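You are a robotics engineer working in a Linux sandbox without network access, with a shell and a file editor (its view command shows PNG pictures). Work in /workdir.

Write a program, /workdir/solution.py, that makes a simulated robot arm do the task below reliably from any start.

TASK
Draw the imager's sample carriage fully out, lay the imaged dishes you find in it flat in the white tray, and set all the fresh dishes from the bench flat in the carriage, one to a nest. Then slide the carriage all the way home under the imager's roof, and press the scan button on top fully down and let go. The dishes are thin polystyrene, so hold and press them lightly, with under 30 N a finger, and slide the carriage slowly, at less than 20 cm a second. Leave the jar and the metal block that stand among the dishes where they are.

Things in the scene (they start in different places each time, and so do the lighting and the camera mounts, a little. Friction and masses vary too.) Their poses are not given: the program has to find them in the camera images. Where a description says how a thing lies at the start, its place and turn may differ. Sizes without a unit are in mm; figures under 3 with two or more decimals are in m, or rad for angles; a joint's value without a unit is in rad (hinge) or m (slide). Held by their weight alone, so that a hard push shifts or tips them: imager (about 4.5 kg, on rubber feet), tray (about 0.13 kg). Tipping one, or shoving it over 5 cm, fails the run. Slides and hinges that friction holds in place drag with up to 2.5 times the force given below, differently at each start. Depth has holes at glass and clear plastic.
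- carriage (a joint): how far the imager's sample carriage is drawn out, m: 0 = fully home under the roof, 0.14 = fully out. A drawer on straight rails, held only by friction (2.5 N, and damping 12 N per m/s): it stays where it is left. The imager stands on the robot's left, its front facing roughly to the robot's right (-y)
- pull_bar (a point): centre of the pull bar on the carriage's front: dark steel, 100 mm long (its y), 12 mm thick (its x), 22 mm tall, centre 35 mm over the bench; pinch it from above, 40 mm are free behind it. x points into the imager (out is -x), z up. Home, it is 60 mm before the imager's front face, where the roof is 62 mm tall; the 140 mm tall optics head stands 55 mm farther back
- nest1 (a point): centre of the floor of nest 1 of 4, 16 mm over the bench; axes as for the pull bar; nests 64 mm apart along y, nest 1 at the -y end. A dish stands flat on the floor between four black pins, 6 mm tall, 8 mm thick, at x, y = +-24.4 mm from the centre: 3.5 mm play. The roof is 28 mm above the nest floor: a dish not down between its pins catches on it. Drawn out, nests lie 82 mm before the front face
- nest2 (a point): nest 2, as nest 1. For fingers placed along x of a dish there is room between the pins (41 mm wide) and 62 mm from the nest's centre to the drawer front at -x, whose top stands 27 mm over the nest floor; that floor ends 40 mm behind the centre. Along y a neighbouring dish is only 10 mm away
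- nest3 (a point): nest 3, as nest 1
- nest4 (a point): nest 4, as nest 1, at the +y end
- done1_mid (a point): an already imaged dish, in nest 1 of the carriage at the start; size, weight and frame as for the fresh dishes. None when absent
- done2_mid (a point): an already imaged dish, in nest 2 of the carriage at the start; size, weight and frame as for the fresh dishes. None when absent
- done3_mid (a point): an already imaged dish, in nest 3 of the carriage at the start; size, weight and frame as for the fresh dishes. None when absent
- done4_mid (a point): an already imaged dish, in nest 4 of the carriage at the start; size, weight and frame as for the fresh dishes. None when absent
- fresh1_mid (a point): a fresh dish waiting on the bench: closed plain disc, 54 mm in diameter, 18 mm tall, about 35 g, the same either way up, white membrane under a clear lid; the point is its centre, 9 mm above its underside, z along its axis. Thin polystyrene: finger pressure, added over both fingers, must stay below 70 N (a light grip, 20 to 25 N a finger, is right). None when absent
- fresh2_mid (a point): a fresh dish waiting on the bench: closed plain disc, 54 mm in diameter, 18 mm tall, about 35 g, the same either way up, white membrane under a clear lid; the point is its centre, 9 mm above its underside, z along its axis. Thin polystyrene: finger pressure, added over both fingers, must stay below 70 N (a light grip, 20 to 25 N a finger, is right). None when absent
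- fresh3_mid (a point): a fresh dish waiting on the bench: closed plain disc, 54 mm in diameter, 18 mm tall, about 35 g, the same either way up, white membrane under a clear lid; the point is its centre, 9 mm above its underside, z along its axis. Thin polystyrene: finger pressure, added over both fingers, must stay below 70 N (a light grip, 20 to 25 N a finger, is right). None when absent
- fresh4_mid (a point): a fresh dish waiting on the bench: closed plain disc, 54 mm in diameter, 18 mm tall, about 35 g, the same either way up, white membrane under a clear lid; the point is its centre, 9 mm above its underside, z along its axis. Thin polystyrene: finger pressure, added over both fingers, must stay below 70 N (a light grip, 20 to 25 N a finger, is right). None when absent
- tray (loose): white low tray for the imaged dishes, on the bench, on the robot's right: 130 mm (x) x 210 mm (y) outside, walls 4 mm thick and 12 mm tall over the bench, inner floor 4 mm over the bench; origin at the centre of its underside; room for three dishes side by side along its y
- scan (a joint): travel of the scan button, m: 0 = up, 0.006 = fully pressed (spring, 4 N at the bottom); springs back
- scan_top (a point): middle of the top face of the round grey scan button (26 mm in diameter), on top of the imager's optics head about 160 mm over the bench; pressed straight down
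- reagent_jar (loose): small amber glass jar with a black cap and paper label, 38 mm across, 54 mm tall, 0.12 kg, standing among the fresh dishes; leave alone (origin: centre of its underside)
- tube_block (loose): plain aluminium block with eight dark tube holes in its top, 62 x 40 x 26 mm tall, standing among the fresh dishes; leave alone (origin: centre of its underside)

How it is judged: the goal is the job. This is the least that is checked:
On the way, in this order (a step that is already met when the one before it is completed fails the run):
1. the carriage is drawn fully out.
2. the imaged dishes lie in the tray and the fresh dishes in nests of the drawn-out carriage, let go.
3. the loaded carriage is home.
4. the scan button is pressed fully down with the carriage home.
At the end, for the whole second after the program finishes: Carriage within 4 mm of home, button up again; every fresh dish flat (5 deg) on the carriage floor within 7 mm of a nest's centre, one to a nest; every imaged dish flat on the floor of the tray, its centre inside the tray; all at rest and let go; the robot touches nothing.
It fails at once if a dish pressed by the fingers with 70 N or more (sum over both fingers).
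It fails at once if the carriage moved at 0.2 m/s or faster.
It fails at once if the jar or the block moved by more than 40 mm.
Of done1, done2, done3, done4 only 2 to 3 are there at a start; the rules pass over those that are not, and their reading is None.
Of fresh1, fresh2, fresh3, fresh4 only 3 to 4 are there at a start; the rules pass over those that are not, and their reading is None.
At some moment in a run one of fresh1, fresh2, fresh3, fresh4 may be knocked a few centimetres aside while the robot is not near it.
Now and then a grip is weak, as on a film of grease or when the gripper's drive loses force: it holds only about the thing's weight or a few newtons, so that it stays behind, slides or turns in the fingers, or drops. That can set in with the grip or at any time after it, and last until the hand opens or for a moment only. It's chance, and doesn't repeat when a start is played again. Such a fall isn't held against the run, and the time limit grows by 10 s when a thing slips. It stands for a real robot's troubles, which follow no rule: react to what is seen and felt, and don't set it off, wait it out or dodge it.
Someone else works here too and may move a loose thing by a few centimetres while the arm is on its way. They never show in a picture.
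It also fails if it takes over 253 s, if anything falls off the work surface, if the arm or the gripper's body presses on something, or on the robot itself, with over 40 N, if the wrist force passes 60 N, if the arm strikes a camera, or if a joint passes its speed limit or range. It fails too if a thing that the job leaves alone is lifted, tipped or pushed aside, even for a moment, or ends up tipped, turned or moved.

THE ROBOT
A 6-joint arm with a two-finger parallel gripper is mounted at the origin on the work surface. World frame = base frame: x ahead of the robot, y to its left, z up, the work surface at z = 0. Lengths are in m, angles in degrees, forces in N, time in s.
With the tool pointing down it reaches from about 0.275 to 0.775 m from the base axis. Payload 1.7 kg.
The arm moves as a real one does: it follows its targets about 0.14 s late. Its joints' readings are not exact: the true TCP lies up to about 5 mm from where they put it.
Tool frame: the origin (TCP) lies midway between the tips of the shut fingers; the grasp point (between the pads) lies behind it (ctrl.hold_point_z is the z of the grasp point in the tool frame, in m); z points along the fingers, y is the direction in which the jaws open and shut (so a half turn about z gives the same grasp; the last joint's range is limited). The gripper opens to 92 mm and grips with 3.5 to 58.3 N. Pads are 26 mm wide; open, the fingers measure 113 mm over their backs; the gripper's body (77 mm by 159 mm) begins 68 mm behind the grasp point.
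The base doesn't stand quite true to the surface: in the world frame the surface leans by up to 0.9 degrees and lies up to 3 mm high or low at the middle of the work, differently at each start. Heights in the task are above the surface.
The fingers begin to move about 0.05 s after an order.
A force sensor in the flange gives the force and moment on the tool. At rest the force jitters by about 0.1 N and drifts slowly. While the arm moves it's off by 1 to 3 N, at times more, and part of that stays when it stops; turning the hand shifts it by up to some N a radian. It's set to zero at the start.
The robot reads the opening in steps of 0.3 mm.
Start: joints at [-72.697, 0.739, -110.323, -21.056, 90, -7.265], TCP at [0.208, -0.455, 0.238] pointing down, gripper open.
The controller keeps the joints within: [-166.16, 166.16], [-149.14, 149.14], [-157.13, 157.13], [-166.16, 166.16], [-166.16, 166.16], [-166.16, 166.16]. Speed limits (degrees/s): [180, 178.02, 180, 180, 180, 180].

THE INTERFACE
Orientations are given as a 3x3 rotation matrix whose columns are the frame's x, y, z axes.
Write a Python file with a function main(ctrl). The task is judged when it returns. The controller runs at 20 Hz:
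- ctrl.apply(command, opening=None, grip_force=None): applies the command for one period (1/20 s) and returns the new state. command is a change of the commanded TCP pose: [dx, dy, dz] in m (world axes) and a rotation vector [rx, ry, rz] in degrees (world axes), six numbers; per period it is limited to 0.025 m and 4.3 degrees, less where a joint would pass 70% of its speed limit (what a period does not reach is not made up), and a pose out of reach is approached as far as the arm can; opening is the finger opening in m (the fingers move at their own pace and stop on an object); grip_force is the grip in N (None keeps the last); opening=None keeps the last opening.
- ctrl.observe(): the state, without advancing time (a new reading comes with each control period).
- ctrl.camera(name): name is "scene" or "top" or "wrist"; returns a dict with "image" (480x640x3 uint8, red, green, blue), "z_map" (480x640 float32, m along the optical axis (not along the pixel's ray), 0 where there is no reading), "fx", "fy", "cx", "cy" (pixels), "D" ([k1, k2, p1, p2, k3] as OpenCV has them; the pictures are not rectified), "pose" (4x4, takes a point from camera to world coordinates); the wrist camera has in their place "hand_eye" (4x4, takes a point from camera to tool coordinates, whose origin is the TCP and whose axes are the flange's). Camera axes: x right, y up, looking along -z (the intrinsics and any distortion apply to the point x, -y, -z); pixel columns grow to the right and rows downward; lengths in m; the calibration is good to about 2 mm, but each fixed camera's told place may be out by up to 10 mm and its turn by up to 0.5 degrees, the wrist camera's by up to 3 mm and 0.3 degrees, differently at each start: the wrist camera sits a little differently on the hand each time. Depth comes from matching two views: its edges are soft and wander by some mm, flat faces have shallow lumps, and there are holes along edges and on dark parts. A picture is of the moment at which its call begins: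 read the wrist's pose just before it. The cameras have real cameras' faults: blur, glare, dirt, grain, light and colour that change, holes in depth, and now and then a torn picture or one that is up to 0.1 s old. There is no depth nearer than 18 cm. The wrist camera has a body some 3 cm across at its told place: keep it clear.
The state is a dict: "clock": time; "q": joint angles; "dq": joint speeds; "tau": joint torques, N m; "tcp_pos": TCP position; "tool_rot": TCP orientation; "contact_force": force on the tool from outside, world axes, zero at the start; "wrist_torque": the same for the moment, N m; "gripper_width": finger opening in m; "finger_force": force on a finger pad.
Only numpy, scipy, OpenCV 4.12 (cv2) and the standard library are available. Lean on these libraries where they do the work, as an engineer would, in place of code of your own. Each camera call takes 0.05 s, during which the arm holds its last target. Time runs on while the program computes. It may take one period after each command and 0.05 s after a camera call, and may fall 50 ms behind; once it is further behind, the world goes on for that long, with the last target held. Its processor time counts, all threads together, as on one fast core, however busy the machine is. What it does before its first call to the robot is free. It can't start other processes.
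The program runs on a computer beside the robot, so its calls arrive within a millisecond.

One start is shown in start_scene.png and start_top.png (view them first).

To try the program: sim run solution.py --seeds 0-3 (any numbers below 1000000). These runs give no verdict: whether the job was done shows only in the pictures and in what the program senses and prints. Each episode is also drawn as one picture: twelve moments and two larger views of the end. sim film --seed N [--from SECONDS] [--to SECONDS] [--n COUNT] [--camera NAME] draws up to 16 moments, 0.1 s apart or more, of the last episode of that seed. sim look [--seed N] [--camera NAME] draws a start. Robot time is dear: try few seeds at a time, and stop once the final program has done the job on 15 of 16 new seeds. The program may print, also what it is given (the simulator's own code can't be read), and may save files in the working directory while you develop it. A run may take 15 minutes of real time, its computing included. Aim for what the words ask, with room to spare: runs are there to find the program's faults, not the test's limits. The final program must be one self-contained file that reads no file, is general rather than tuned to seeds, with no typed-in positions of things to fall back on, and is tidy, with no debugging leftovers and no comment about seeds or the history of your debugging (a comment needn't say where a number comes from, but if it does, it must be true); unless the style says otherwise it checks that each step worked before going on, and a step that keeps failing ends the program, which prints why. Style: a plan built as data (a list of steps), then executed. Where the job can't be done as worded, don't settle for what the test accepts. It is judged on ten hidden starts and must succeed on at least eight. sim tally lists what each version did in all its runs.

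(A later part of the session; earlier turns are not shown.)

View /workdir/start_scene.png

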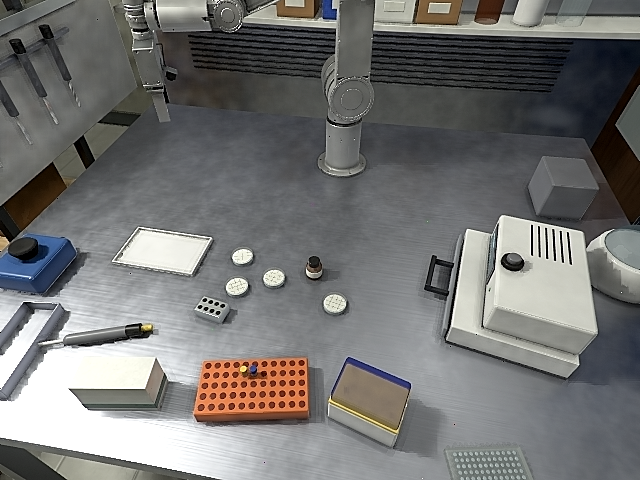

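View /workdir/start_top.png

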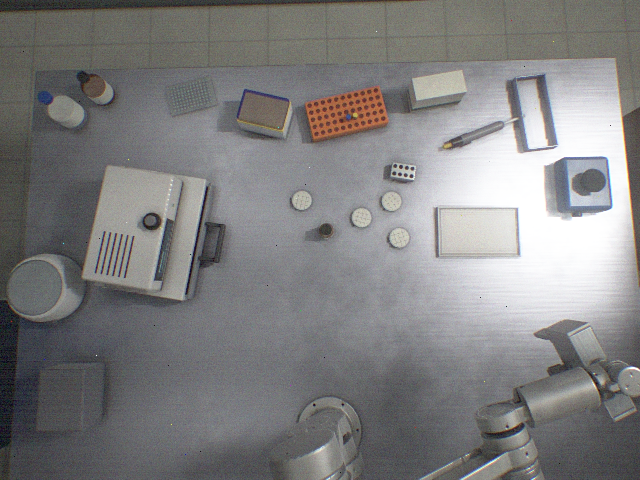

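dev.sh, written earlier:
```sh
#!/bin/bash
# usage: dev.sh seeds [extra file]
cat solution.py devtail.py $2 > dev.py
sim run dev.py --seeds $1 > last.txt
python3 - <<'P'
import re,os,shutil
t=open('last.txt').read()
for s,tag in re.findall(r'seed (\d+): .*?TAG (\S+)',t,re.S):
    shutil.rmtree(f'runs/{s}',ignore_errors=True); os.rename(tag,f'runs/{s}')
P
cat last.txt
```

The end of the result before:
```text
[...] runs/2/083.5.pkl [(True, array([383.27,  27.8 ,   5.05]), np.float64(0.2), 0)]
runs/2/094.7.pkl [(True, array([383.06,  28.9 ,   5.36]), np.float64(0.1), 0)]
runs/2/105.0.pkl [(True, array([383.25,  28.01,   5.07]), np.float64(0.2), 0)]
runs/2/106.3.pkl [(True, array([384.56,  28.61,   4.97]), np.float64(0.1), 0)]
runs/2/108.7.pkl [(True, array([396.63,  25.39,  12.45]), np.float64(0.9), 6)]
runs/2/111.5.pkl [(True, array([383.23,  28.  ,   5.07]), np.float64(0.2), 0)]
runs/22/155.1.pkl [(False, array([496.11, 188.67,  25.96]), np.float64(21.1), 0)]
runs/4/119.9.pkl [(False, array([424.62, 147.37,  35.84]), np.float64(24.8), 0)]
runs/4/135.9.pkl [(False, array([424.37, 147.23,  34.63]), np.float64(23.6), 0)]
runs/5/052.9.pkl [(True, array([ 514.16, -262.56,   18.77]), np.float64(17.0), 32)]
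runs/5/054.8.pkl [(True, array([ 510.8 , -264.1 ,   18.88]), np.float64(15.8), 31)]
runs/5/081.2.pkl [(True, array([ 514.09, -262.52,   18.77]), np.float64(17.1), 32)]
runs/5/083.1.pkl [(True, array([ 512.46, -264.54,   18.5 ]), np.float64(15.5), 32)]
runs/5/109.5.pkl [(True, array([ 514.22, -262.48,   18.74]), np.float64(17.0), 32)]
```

```bash
cd /workdir; rm -rf runs/0 runs/4 runs/22 runs/15 runs/1 runs/10; time ./dev.sh 2,5,8,9 inj.py | grep -v 'lower True\|done: empty\|done: load\|bar \[\|drag None' 
```

```text
seed 2: ran (144.09 s, 2.44 s of it while the program computed)
  peaks (forces smoothed over 0.04 s; joint_speed as a share of its limit): {'wrist_N': 15.43, 'joint_speed': 0.46}; upsets: ['fresh1 was moved 19 mm at 26.4 s', 'fresh4 knocked at 50.3 s']
  printed:
    TAG runs/0.3512_0.0080
       0.5 s  done: calibrate the wrist camera
       0.7 s  done: survey the bench
       6.7 s  done: clear the carriage's way
      16.9 s  done: draw the carriage out
      19.4 s  done: find the imaged dishes
          [20.2] grasp -10 open 68 rise 5.0 room 7.0
          [21.1] pose [505.5 204.6  23.4] tilt 0 base 16.9 16.3  [-0.1 -0.4]
          [27.9] held True [-0.2  0.  -4. ] w 53.3 20 [-1.1 -1.3 -0.7 -1.2 -0.9]
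          [32.2] lower False [ 0.4 -0.5  0.3]
          [33.9] tray True [ -0.2 -64.5] base 5.5
          [37.0] grasp -10 open 68 rise 5.0 room 7.3
          [38.0] pose [379.2 224.   23. ] tilt 0 base 16.3 15.7  [-0.  -0.3]
      41.3 s  try 1 to empty nest 3 into the tray failed: the grip on the dish is not firm
          [43.0] grasp -10 open 68 rise 5.0 room 7.2
          [44.1] pose [379.1 224.1  22.9] tilt 0 base 16.0 15.5  [ 0.  -0.5]
          [48.6] INJECT DROP False [389.  137.6  90.4] [33.8  8.6]
      49.5 s  try 2 to empty nest 3 into the tray failed: the dish slipped out of the fingers
          [50.9] grasp -23 open 68 rise 5.0 room 15.4
          [51.9] pose [384.4  28.6   5.8] tilt 0 base 0.2 0.2 UP [0.3 0.1]
          [58.0] held True [-0.   0.  -4.2] w 53.3 20 [-0.7 -0.6 -0.4 -0.4 -0.1]
          [63.9] tray True [-0. 64.] base 4.1
          [66.4] grasp 0 open 68 rise 5.0 room 100.0
          [67.4] pose [427.6  -6.8   4.9] tilt 0 base 0.5 -0.4  [ 0.3 -0.2]
          [72.7] held True [-0.4 -0.  -4.2] w 53.3 20 [-1.2 -1.4 -1.  -1.3 -1. ]
          [73.0] INJECT DROP True [447.5 212.9  92.1] [117.4 -36.5]
      74.1 s  try 1 to load fresh dish 1, if there is one failed: the dish slipped out of the fingers
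          [75.7] grasp -10 open 68 rise 5.0 room 6.6
          [76.7] pose [444.9 213.1  23.2] tilt 0 base 15.0 16.0  [-0.5  0.4]
          [80.9] held True [-0.3  0.  -3.9] w 53.3 20 [-1.  -1.2 -1.1 -1.1 -0.8]
          [81.5] INJECT DROP True [489.6 206.   75.8] [117.9 -79.1]
          [82.2] lower False [ 0.2 -0.6 47.1]
      82.7 s  try 2 to load fresh dish 1, if there is one failed: the dish slipped out of the fingers
          [84.1] grasp -10 open 68 rise 5.0 room 7.2
          [85.0] pose [505.7 199.5  22.1] tilt 0 base 14.9 15.1  [ 0.1 -0.4]
          [89.4] held True [-0.1  0.  -4. ] w 53.3 20 [-1.1 -1.3 -0.9 -1.  -0.5]
          [93.8] nest 0 [-0.8  0.4] base 15.7
          [95.9] grasp 0 open 68 rise 5.0 room 100.0
          [96.9] pose [ 539.7 -226.     4.3] tilt 0 base 1.9 1.7  [-0.1 -0.2]
          [103.3] held True [-0.5 -0.  -4. ] w 53.3 20 [-1.1 -1.4 -0.9 -1.2 -0.6]
          [107.8] nest 1 [-0.6  0. ] base 17.3
          [110.1] grasp 0 open 68 rise 5.0 room 100.0
          [111.1] pose [ 634.3 -252.     2.2] tilt 0 base 1.6 -0.0  [-0.  -0.2]
          [118.2] held True [-0.4 -0.  -4. ] w 53.3 20 [-1.6 -1.4 -1.7 -1.3 -1. ]
          [122.6] nest 2 [-1.   0.8] base 16.1
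          [123.7] nest 1 [-0.6  0. ] base 16.9
          [123.7] nest 0 [-0.6  0.1] base 15.0
          [125.1] nest 2 [-0.9  0.8] base 15.6
     125.3 s  done: check the nests and the tray
     136.2 s  done: slide the carriage home
     142.7 s  done: press the scan button
    The job is done.
seed 5: ran (151.72 s, 2.07 s of it while the program computed)
  peaks (forces smoothed over 0.04 s; joint_speed as a share of its limit): {'wrist_N': 15.37, 'joint_speed': 0.45}; upsets: ['fresh4 knocked at 52.2 s']
  printed:
    TAG runs/0.3521_0.0005
       0.5 s  done: calibrate the wrist camera
       0.7 s  done: survey the bench
       6.2 s  done: clear the carriage's way
      16.3 s  done: draw the carriage out
      18.8 s  done: find the imaged dishes
          [19.6] grasp -5 open 68 rise 5.0 room 7.8
          [20.5] pose [606.3 238.2  23.9] tilt 0 base 16.4 15.5  [-0.2 -0.3]
          [27.0] held True [ 0.1  0.  -4.1] w 53.3 20 [-0.9 -1.1 -1.3 -0.8 -0.7]
          [33.0] tray True [  0.5 -64.5] base 4.4
          [36.0] grasp -5 open 68 rise 5.0 room 7.3
          [37.1] pose [414.4 255.   23.9] tilt 0 base 15.1 14.6  [ 0.1 -0.3]
          [41.3] INJECT DROP False [381.4 195.7  89.9] [ 54.  123.8]
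      42.3 s  try 1 to empty nest 4 into the tray failed: the dish slipped out of the fingers
          [43.6] grasp 68 open 68 rise 5.0 room 14.4
          [45.6] pose [366.2 160.6   8.6] tilt 0 base -0.7 0.0  [1.  0.2]
          [51.2] INJECT DROP False [ 458.8 -209.8  113.7] [-342.7    9.5]
      52.4 s  try 2 to empty nest 4 into the tray failed: the dish slipped out of the fingers
          [53.7] grasp -90 open 68 rise 5.0 room 11.8
          [56.1] pose [ 516.4 -262.    19.3] tilt 30 base 16.6 17.1 UP [-1.   0.5]
          [56.1] grasp -90 open 68 rise 5.0 room 14.7
          [62.2] held True [ 0.  -0.  -4.5] w 53.3 20 [-1.5 -1.  -1.5 -1.2 -1.1]
          [66.7] lower False [1.7 0.6 1.4]
          [68.4] tray True [ 1.8 66.4] base 4.1
          [71.3] grasp 0 open 68 rise 5.0 room 100.0
          [72.3] pose [431.8  15.5   7.3] tilt 0 base 0.9 0.8  [ 0.  -0.1]
          [77.9] INJECT DROP True [545.2 245.3  94.2] [118.4 -34.7]
          [78.2] held False [-0.5 -0.  -4.1] w 57.9 17 [ 8.1  6.7  4.6  1.5 -5. ]
      79.0 s  try 1 to load fresh dish 1, if there is one failed: the dish slipped out of the fingers
          [80.3] grasp -5 open 68 rise 5.0 room 4.6
          [81.4] pose [546.2 244.   24.6] tilt 0 base 15.2 15.8  [-0.2 -0.3]
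          [85.5] held True [ 0.1  0.  -4.1] w 53.3 20 [-0.8 -1.5 -1.  -1.3 -0.7]
          [89.8] nest 0 [0.2 0.4] base 16.6
          [91.4] grasp 0 open 68 rise 5.0 room 25.9
          [92.4] pose [633.5 -35.2   5.5] tilt 0 base 0.8 0.6  [-0.2 -0.1]
          [98.2] held True [-0.5 -0.  -4. ] w 53.3 20 [-1.2 -1.4 -0.9 -1.3 -0.6]
          [102.7] nest 1 [0.3 0.3] base 16.5
          [104.2] grasp 0 open 68 rise 5.0 room 41.3
          [105.1] pose [693.8  30.8   4.9] tilt 0 base -1.2 -0.6  [-0.2 -0.2]
          [110.9] held True [-0.5 -0.  -4. ] w 53.3 20 [-0.7 -1.3 -1.2 -0.9 -0.6]
          [115.3] nest 2 [-0.1  0.3] base 14.8
          [117.9] grasp 0 open 68 rise 5.0 room 100.0
          [118.9] pose [ 332.6 -258.6    3. ] tilt 0 base 0.4 -0.1  [ 0.3 -0.2]
          [125.6] held True [-0.4 -0.  -4. ] w 53.3 20 [-1.6 -1.8 -1.6 -1.8 -0.9]
          [130.0] nest 3 [-0.2  0.1] base 15.7
          [131.3] nest 1 [0.3 0.1] base 15.8
          [131.3] nest 0 [0.4 0. ] base 14.9
          [132.5] nest 3 [-0.1  0.3] base 14.8
          [132.5] nest 2 [0.  0.4] base 13.5
     132.7 s  done: check the nests and the tray
     143.3 s  done: slide the carriage home
     150.3 s  done: press the scan button
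    The job is done.
seed 8: ran (154.29 s, 2.54 s of it while the program computed)
  peaks (forces smoothed over 0.04 s; joint_speed as a share of its limit): {'wrist_N': 16.5, 'joint_speed': 0.45}; upsets: ['fresh3 knocked at 15.9 s', 'fresh1 was moved 16 mm at 26.3 s']
  printed:
    TAG runs/0.3802_0.0130
       0.5 s  done: calibrate the wrist camera
       0.7 s  done: survey the bench
       6.3 s  done: clear the carriage's way
      16.5 s  done: draw the carriage out
      19.1 s  done: find the imaged dishes
          [20.0] grasp 6 open 68 rise 5.0 room 7.7
          [20.9] pose [569.8 313.   21.2] tilt 0 base 14.9 14.9  [-0.3 -0.4]
          [27.9] held True [-0.2 -0.  -4.4] w 53.3 20 [-0.6 -0.8 -0.7 -0.6 -0.4]
          [33.9] tray True [ -0.1 -64.6] base 3.8
          [36.9] grasp 6 open 68 rise 5.0 room 7.4
          [38.0] pose [505.9 302.1  20.5] tilt 0 base 13.6 13.6  [-0.  -0.4]
          [41.5] INJECT DROP False [508.5 303.3  84.7] [116.7 -34.4]
      42.5 s  try 1 to empty nest 2 into the tray failed: the dish slipped out of the fingers
          [43.9] grasp 6 open 64 rise 10.5 room 18.4
          [45.1] pose [510.5 304.4  20.3] tilt 0 base 13.2 13.4  [ 0.3 -0.6]
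          [48.8] INJECT DROP False [511.6 305.1  86.7] [118.1 -37.8]
      49.7 s  try 2 to empty nest 2 into the tray failed: the dish slipped out of the fingers
          [51.0] grasp 6 open 64 rise 10.5 room 15.6
          [52.3] pose [500.9 299.9  23.3] tilt 13 base 14.3 17.2  [ 0.1 -0.5]
          [52.3] grasp 6 open 64 rise 10.5 room 12.8
          [59.8] held True [0.5 0.  0.9] w 53.0 20 [-0.2 -0.4  0.1 -0.3  0.4]
          [65.8] tray True [-0.5 62.4] base 2.7
          [68.7] grasp 6 open 68 rise 5.0 room 6.6
          [69.7] pose [443.7 295.1  22.6] tilt 0 base 15.6 15.1  [-0.1 -0.4]
          [76.7] held True [-0.4 -0.  -4.3] w 53.3 20 [-0.4 -0.7 -0.5 -0.4 -0.1]
          [82.7] tray True [-0.1 -0.7] base 4.3
          [85.5] grasp -30 open 68 rise 5.0 room 14.5
          [86.9] pose [476.3 117.6   7.8] tilt 0 base 0.2 0.2  [-0.1 -0.5]
          [92.3] held True [-0.7  0.  -4. ] w 53.3 20 [-1.  -0.9 -1.1 -1.1 -0.7]
          [96.9] nest 0 [-1.1  0.4] base 15.6
          [98.8] grasp 0 open 68 rise 5.0 room 100.0
          [99.8] pose [629.5 -85.3   4.2] tilt 0 base -1.5 -2.3  [ 0.  -0.2]
          [106.1] held True [-0.5 -0.  -4. ] w 53.3 20 [-0.8 -1.  -0.9 -0.9 -0.6]
          [110.6] nest 1 [-1.2  0.4] base 13.9
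          [112.9] grasp 0 open 68 rise 5.0 room 30.0
          [114.0] pose [ 431.9 -151.8    7.7] tilt 0 base -0.7 -0.8  [ 0.  -0.2]
          [118.8] INJECT DROP True [409.1  60.5  90.6] [-114.    90.8]
     119.8 s  try 1 to load fresh dish 3, if there is one failed: the dish slipped out of the fingers
          [121.2] grasp 0 open 68 rise 5.0 room 30.2
          [122.4] pose [401.3 111.7   8. ] tilt 0 base -1.3 -0.4  [-1.  -1.3]
          [127.3] held True [-0.4 -0.  -4.3] w 53.3 20 [-0.9 -1.5 -0.9 -1.3 -0.3]
          [131.8] nest 2 [-1.3  0. ] base 15.2
          [133.1] nest 1 [-1.3  0.3] base 13.4
          [133.1] nest 0 [-0.7  0.4] base 15.1
          [134.6] nest 2 [-1.4  0.2] base 14.6
     134.8 s  done: check the nests and the tray
     145.5 s  done: slide the carriage home
     152.9 s  done: press the scan button
    The job is done.
seed 9: ran (169.85 s, 2.5 s of it while the program computed)
  peaks (forces smoothed over 0.04 s; joint_speed as a share of its limit): {'wrist_N': 14.04, 'joint_speed': 0.57}; upsets: ['fresh1 was moved 22 mm at 26.0 s', 'fresh4 knocked at 36.5 s']
  printed:
    TAG runs/0.3675_0.0133
       0.5 s  done: calibrate the wrist camera
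       0.7 s  done: survey the bench
       6.3 s  done: clear the carriage's way
      16.4 s  done: draw the carriage out
      19.0 s  done: find the imaged dishes
          [19.9] grasp 6 open 68 rise 5.0 room 6.1
          [20.8] pose [588.1 300.7  19. ] tilt 0 base 15.3 15.4  [-0.  -0.3]
          [26.2] INJECT DROP False [637.  -32.2  99.7] [-216.7 -107.3]
      27.1 s  try 1 to empty nest 1 into the tray failed: the dish slipped out of the fingers
          [28.2] grasp -68 open 68 rise 5.0 room 15.0
          [30.1] pose [ 629.2 -101.9    5.8] tilt 0 base -0.8 0.4  [0.9 0.9]
          [36.0] held True [-0.4  0.  -4.1] w 53.3 20 [-1.5 -1.6 -1.5 -1.8 -1.1]
          [42.0] tray True [  0.5 -64.1] base 3.6
          [45.4] grasp 6 open 68 rise 5.0 room 6.0
          [46.5] pose [461.2 283.2  19.7] tilt 0 base 14.6 14.4  [ 0.3 -0.1]
          [53.9] held True [-0.3 -0.  -4.2] w 53.3 20 [-0.7 -0.9 -1.1 -1.  -0.8]
          [60.0] tray True [ 0.4 63.3] base 3.8
          [62.9] grasp 6 open 68 rise 5.0 room 6.6
          [63.9] pose [398.2 277.3  22.1] tilt 0 base 16.3 15.8  [ 0.1 -0.3]
          [71.3] held True [-0.4 -0.  -4.2] w 53.3 20 [-1.  -1.2 -1.4 -1.2 -0.7]
          [77.3] tray True [ 0.4 -0.4] base 4.2
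          [79.5] grasp 0 open 68 rise 5.0 room 15.5
          [80.5] pose [596.9  70.3   5. ] tilt 0 base -0.0 0.0  [0.3 0.6]
          [84.7] INJECT DROP True [622.4 130.3  86.8] [ -53.6 -110.2]
      85.6 s  try 1 to load fresh dish 1, if there is one failed: the dish slipped out of the fingers
          [87.0] grasp 0 open 68 rise 5.0 room 16.4
          [88.1] pose [634.3 167.1   3.7] tilt 0 base -1.0 -0.1  [-0.6 -1.1]
          [93.0] held True [-0.5 -0.  -4. ] w 53.3 20 [-1.4 -1.6 -1.4 -1.4 -0.7]
          [97.6] nest 0 [-0.5 -0. ] base 15.2
          [99.4] grasp 0 open 68 rise 5.0 room 100.0
          [100.5] pose [532.5 -36.7   5.2] tilt 0 base -1.2 -1.3  [ 0.2 -0. ]
          [104.2] INJECT DROP True [535.1 -37.   85.7] [-211.3   -5. ]
     105.2 s  try 1 to load fresh dish 2, if there is one failed: the dish slipped out of the fingers
          [106.5] grasp 0 open 68 rise 5.0 room 22.5
          [107.6] pose [527.1 -38.3   5.4] tilt 0 base -1.4 -1.1  [-0.  -0.9]
          [113.6] held True [-0.5 -0.  -4. ] w 53.3 20 [-1.4 -1.2 -1.4 -1.4 -1.3]
          [118.0] nest 1 [-0.6  0.6] base 14.5
          [120.6] grasp 0 open 68 rise 5.0 room 100.0
          [121.6] pose [ 636.4 -155.     5. ] tilt 0 base 0.5 -0.5  [0.3 0. ]
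          [128.6] held True [-0.4 -0.  -4. ] w 53.3 20 [-1.5 -1.3 -1.5 -1.5 -1.1]
          [133.1] nest 2 [-0.6  0.4] base 15.4
          [135.5] grasp 0 open 68 rise 5.0 room 22.3
          [136.5] pose [ 437.6 -214.2    9.3] tilt 0 base 1.0 0.6  [0.1 0. ]
          [143.0] held True [-0.6 -0.  -4. ] w 53.3 20 [-1.3 -1.9 -1.8 -1.7 -0.7]
          [147.4] nest 3 [-0.9  0.3] base 15.5
          [148.7] nest 0 [-0.3 -0.2] base 14.1
          [148.7] nest 1 [-0.7  0.5] base 13.4
          [150.2] nest 3 [-0.7  0.4] base 16.0
          [150.2] nest 2 [-0.6  0.5] base 15.4
     150.5 s  done: check the nests and the tray
     161.2 s  done: slide the carriage home
     168.4 s  done: press the scan button
    The job is done.
seed 2 drawn, picture: /workdir/pics/film_46_2.png
seed 5 drawn, picture: /workdir/pics/film_46_5.png
seed 8 drawn, picture: /workdir/pics/film_46_8.png
seed 9 drawn, picture: /workdir/pics/film_46_9.png
4 run

real	4m58.724s
user	0m0.088s
sys	0m0.055s
```

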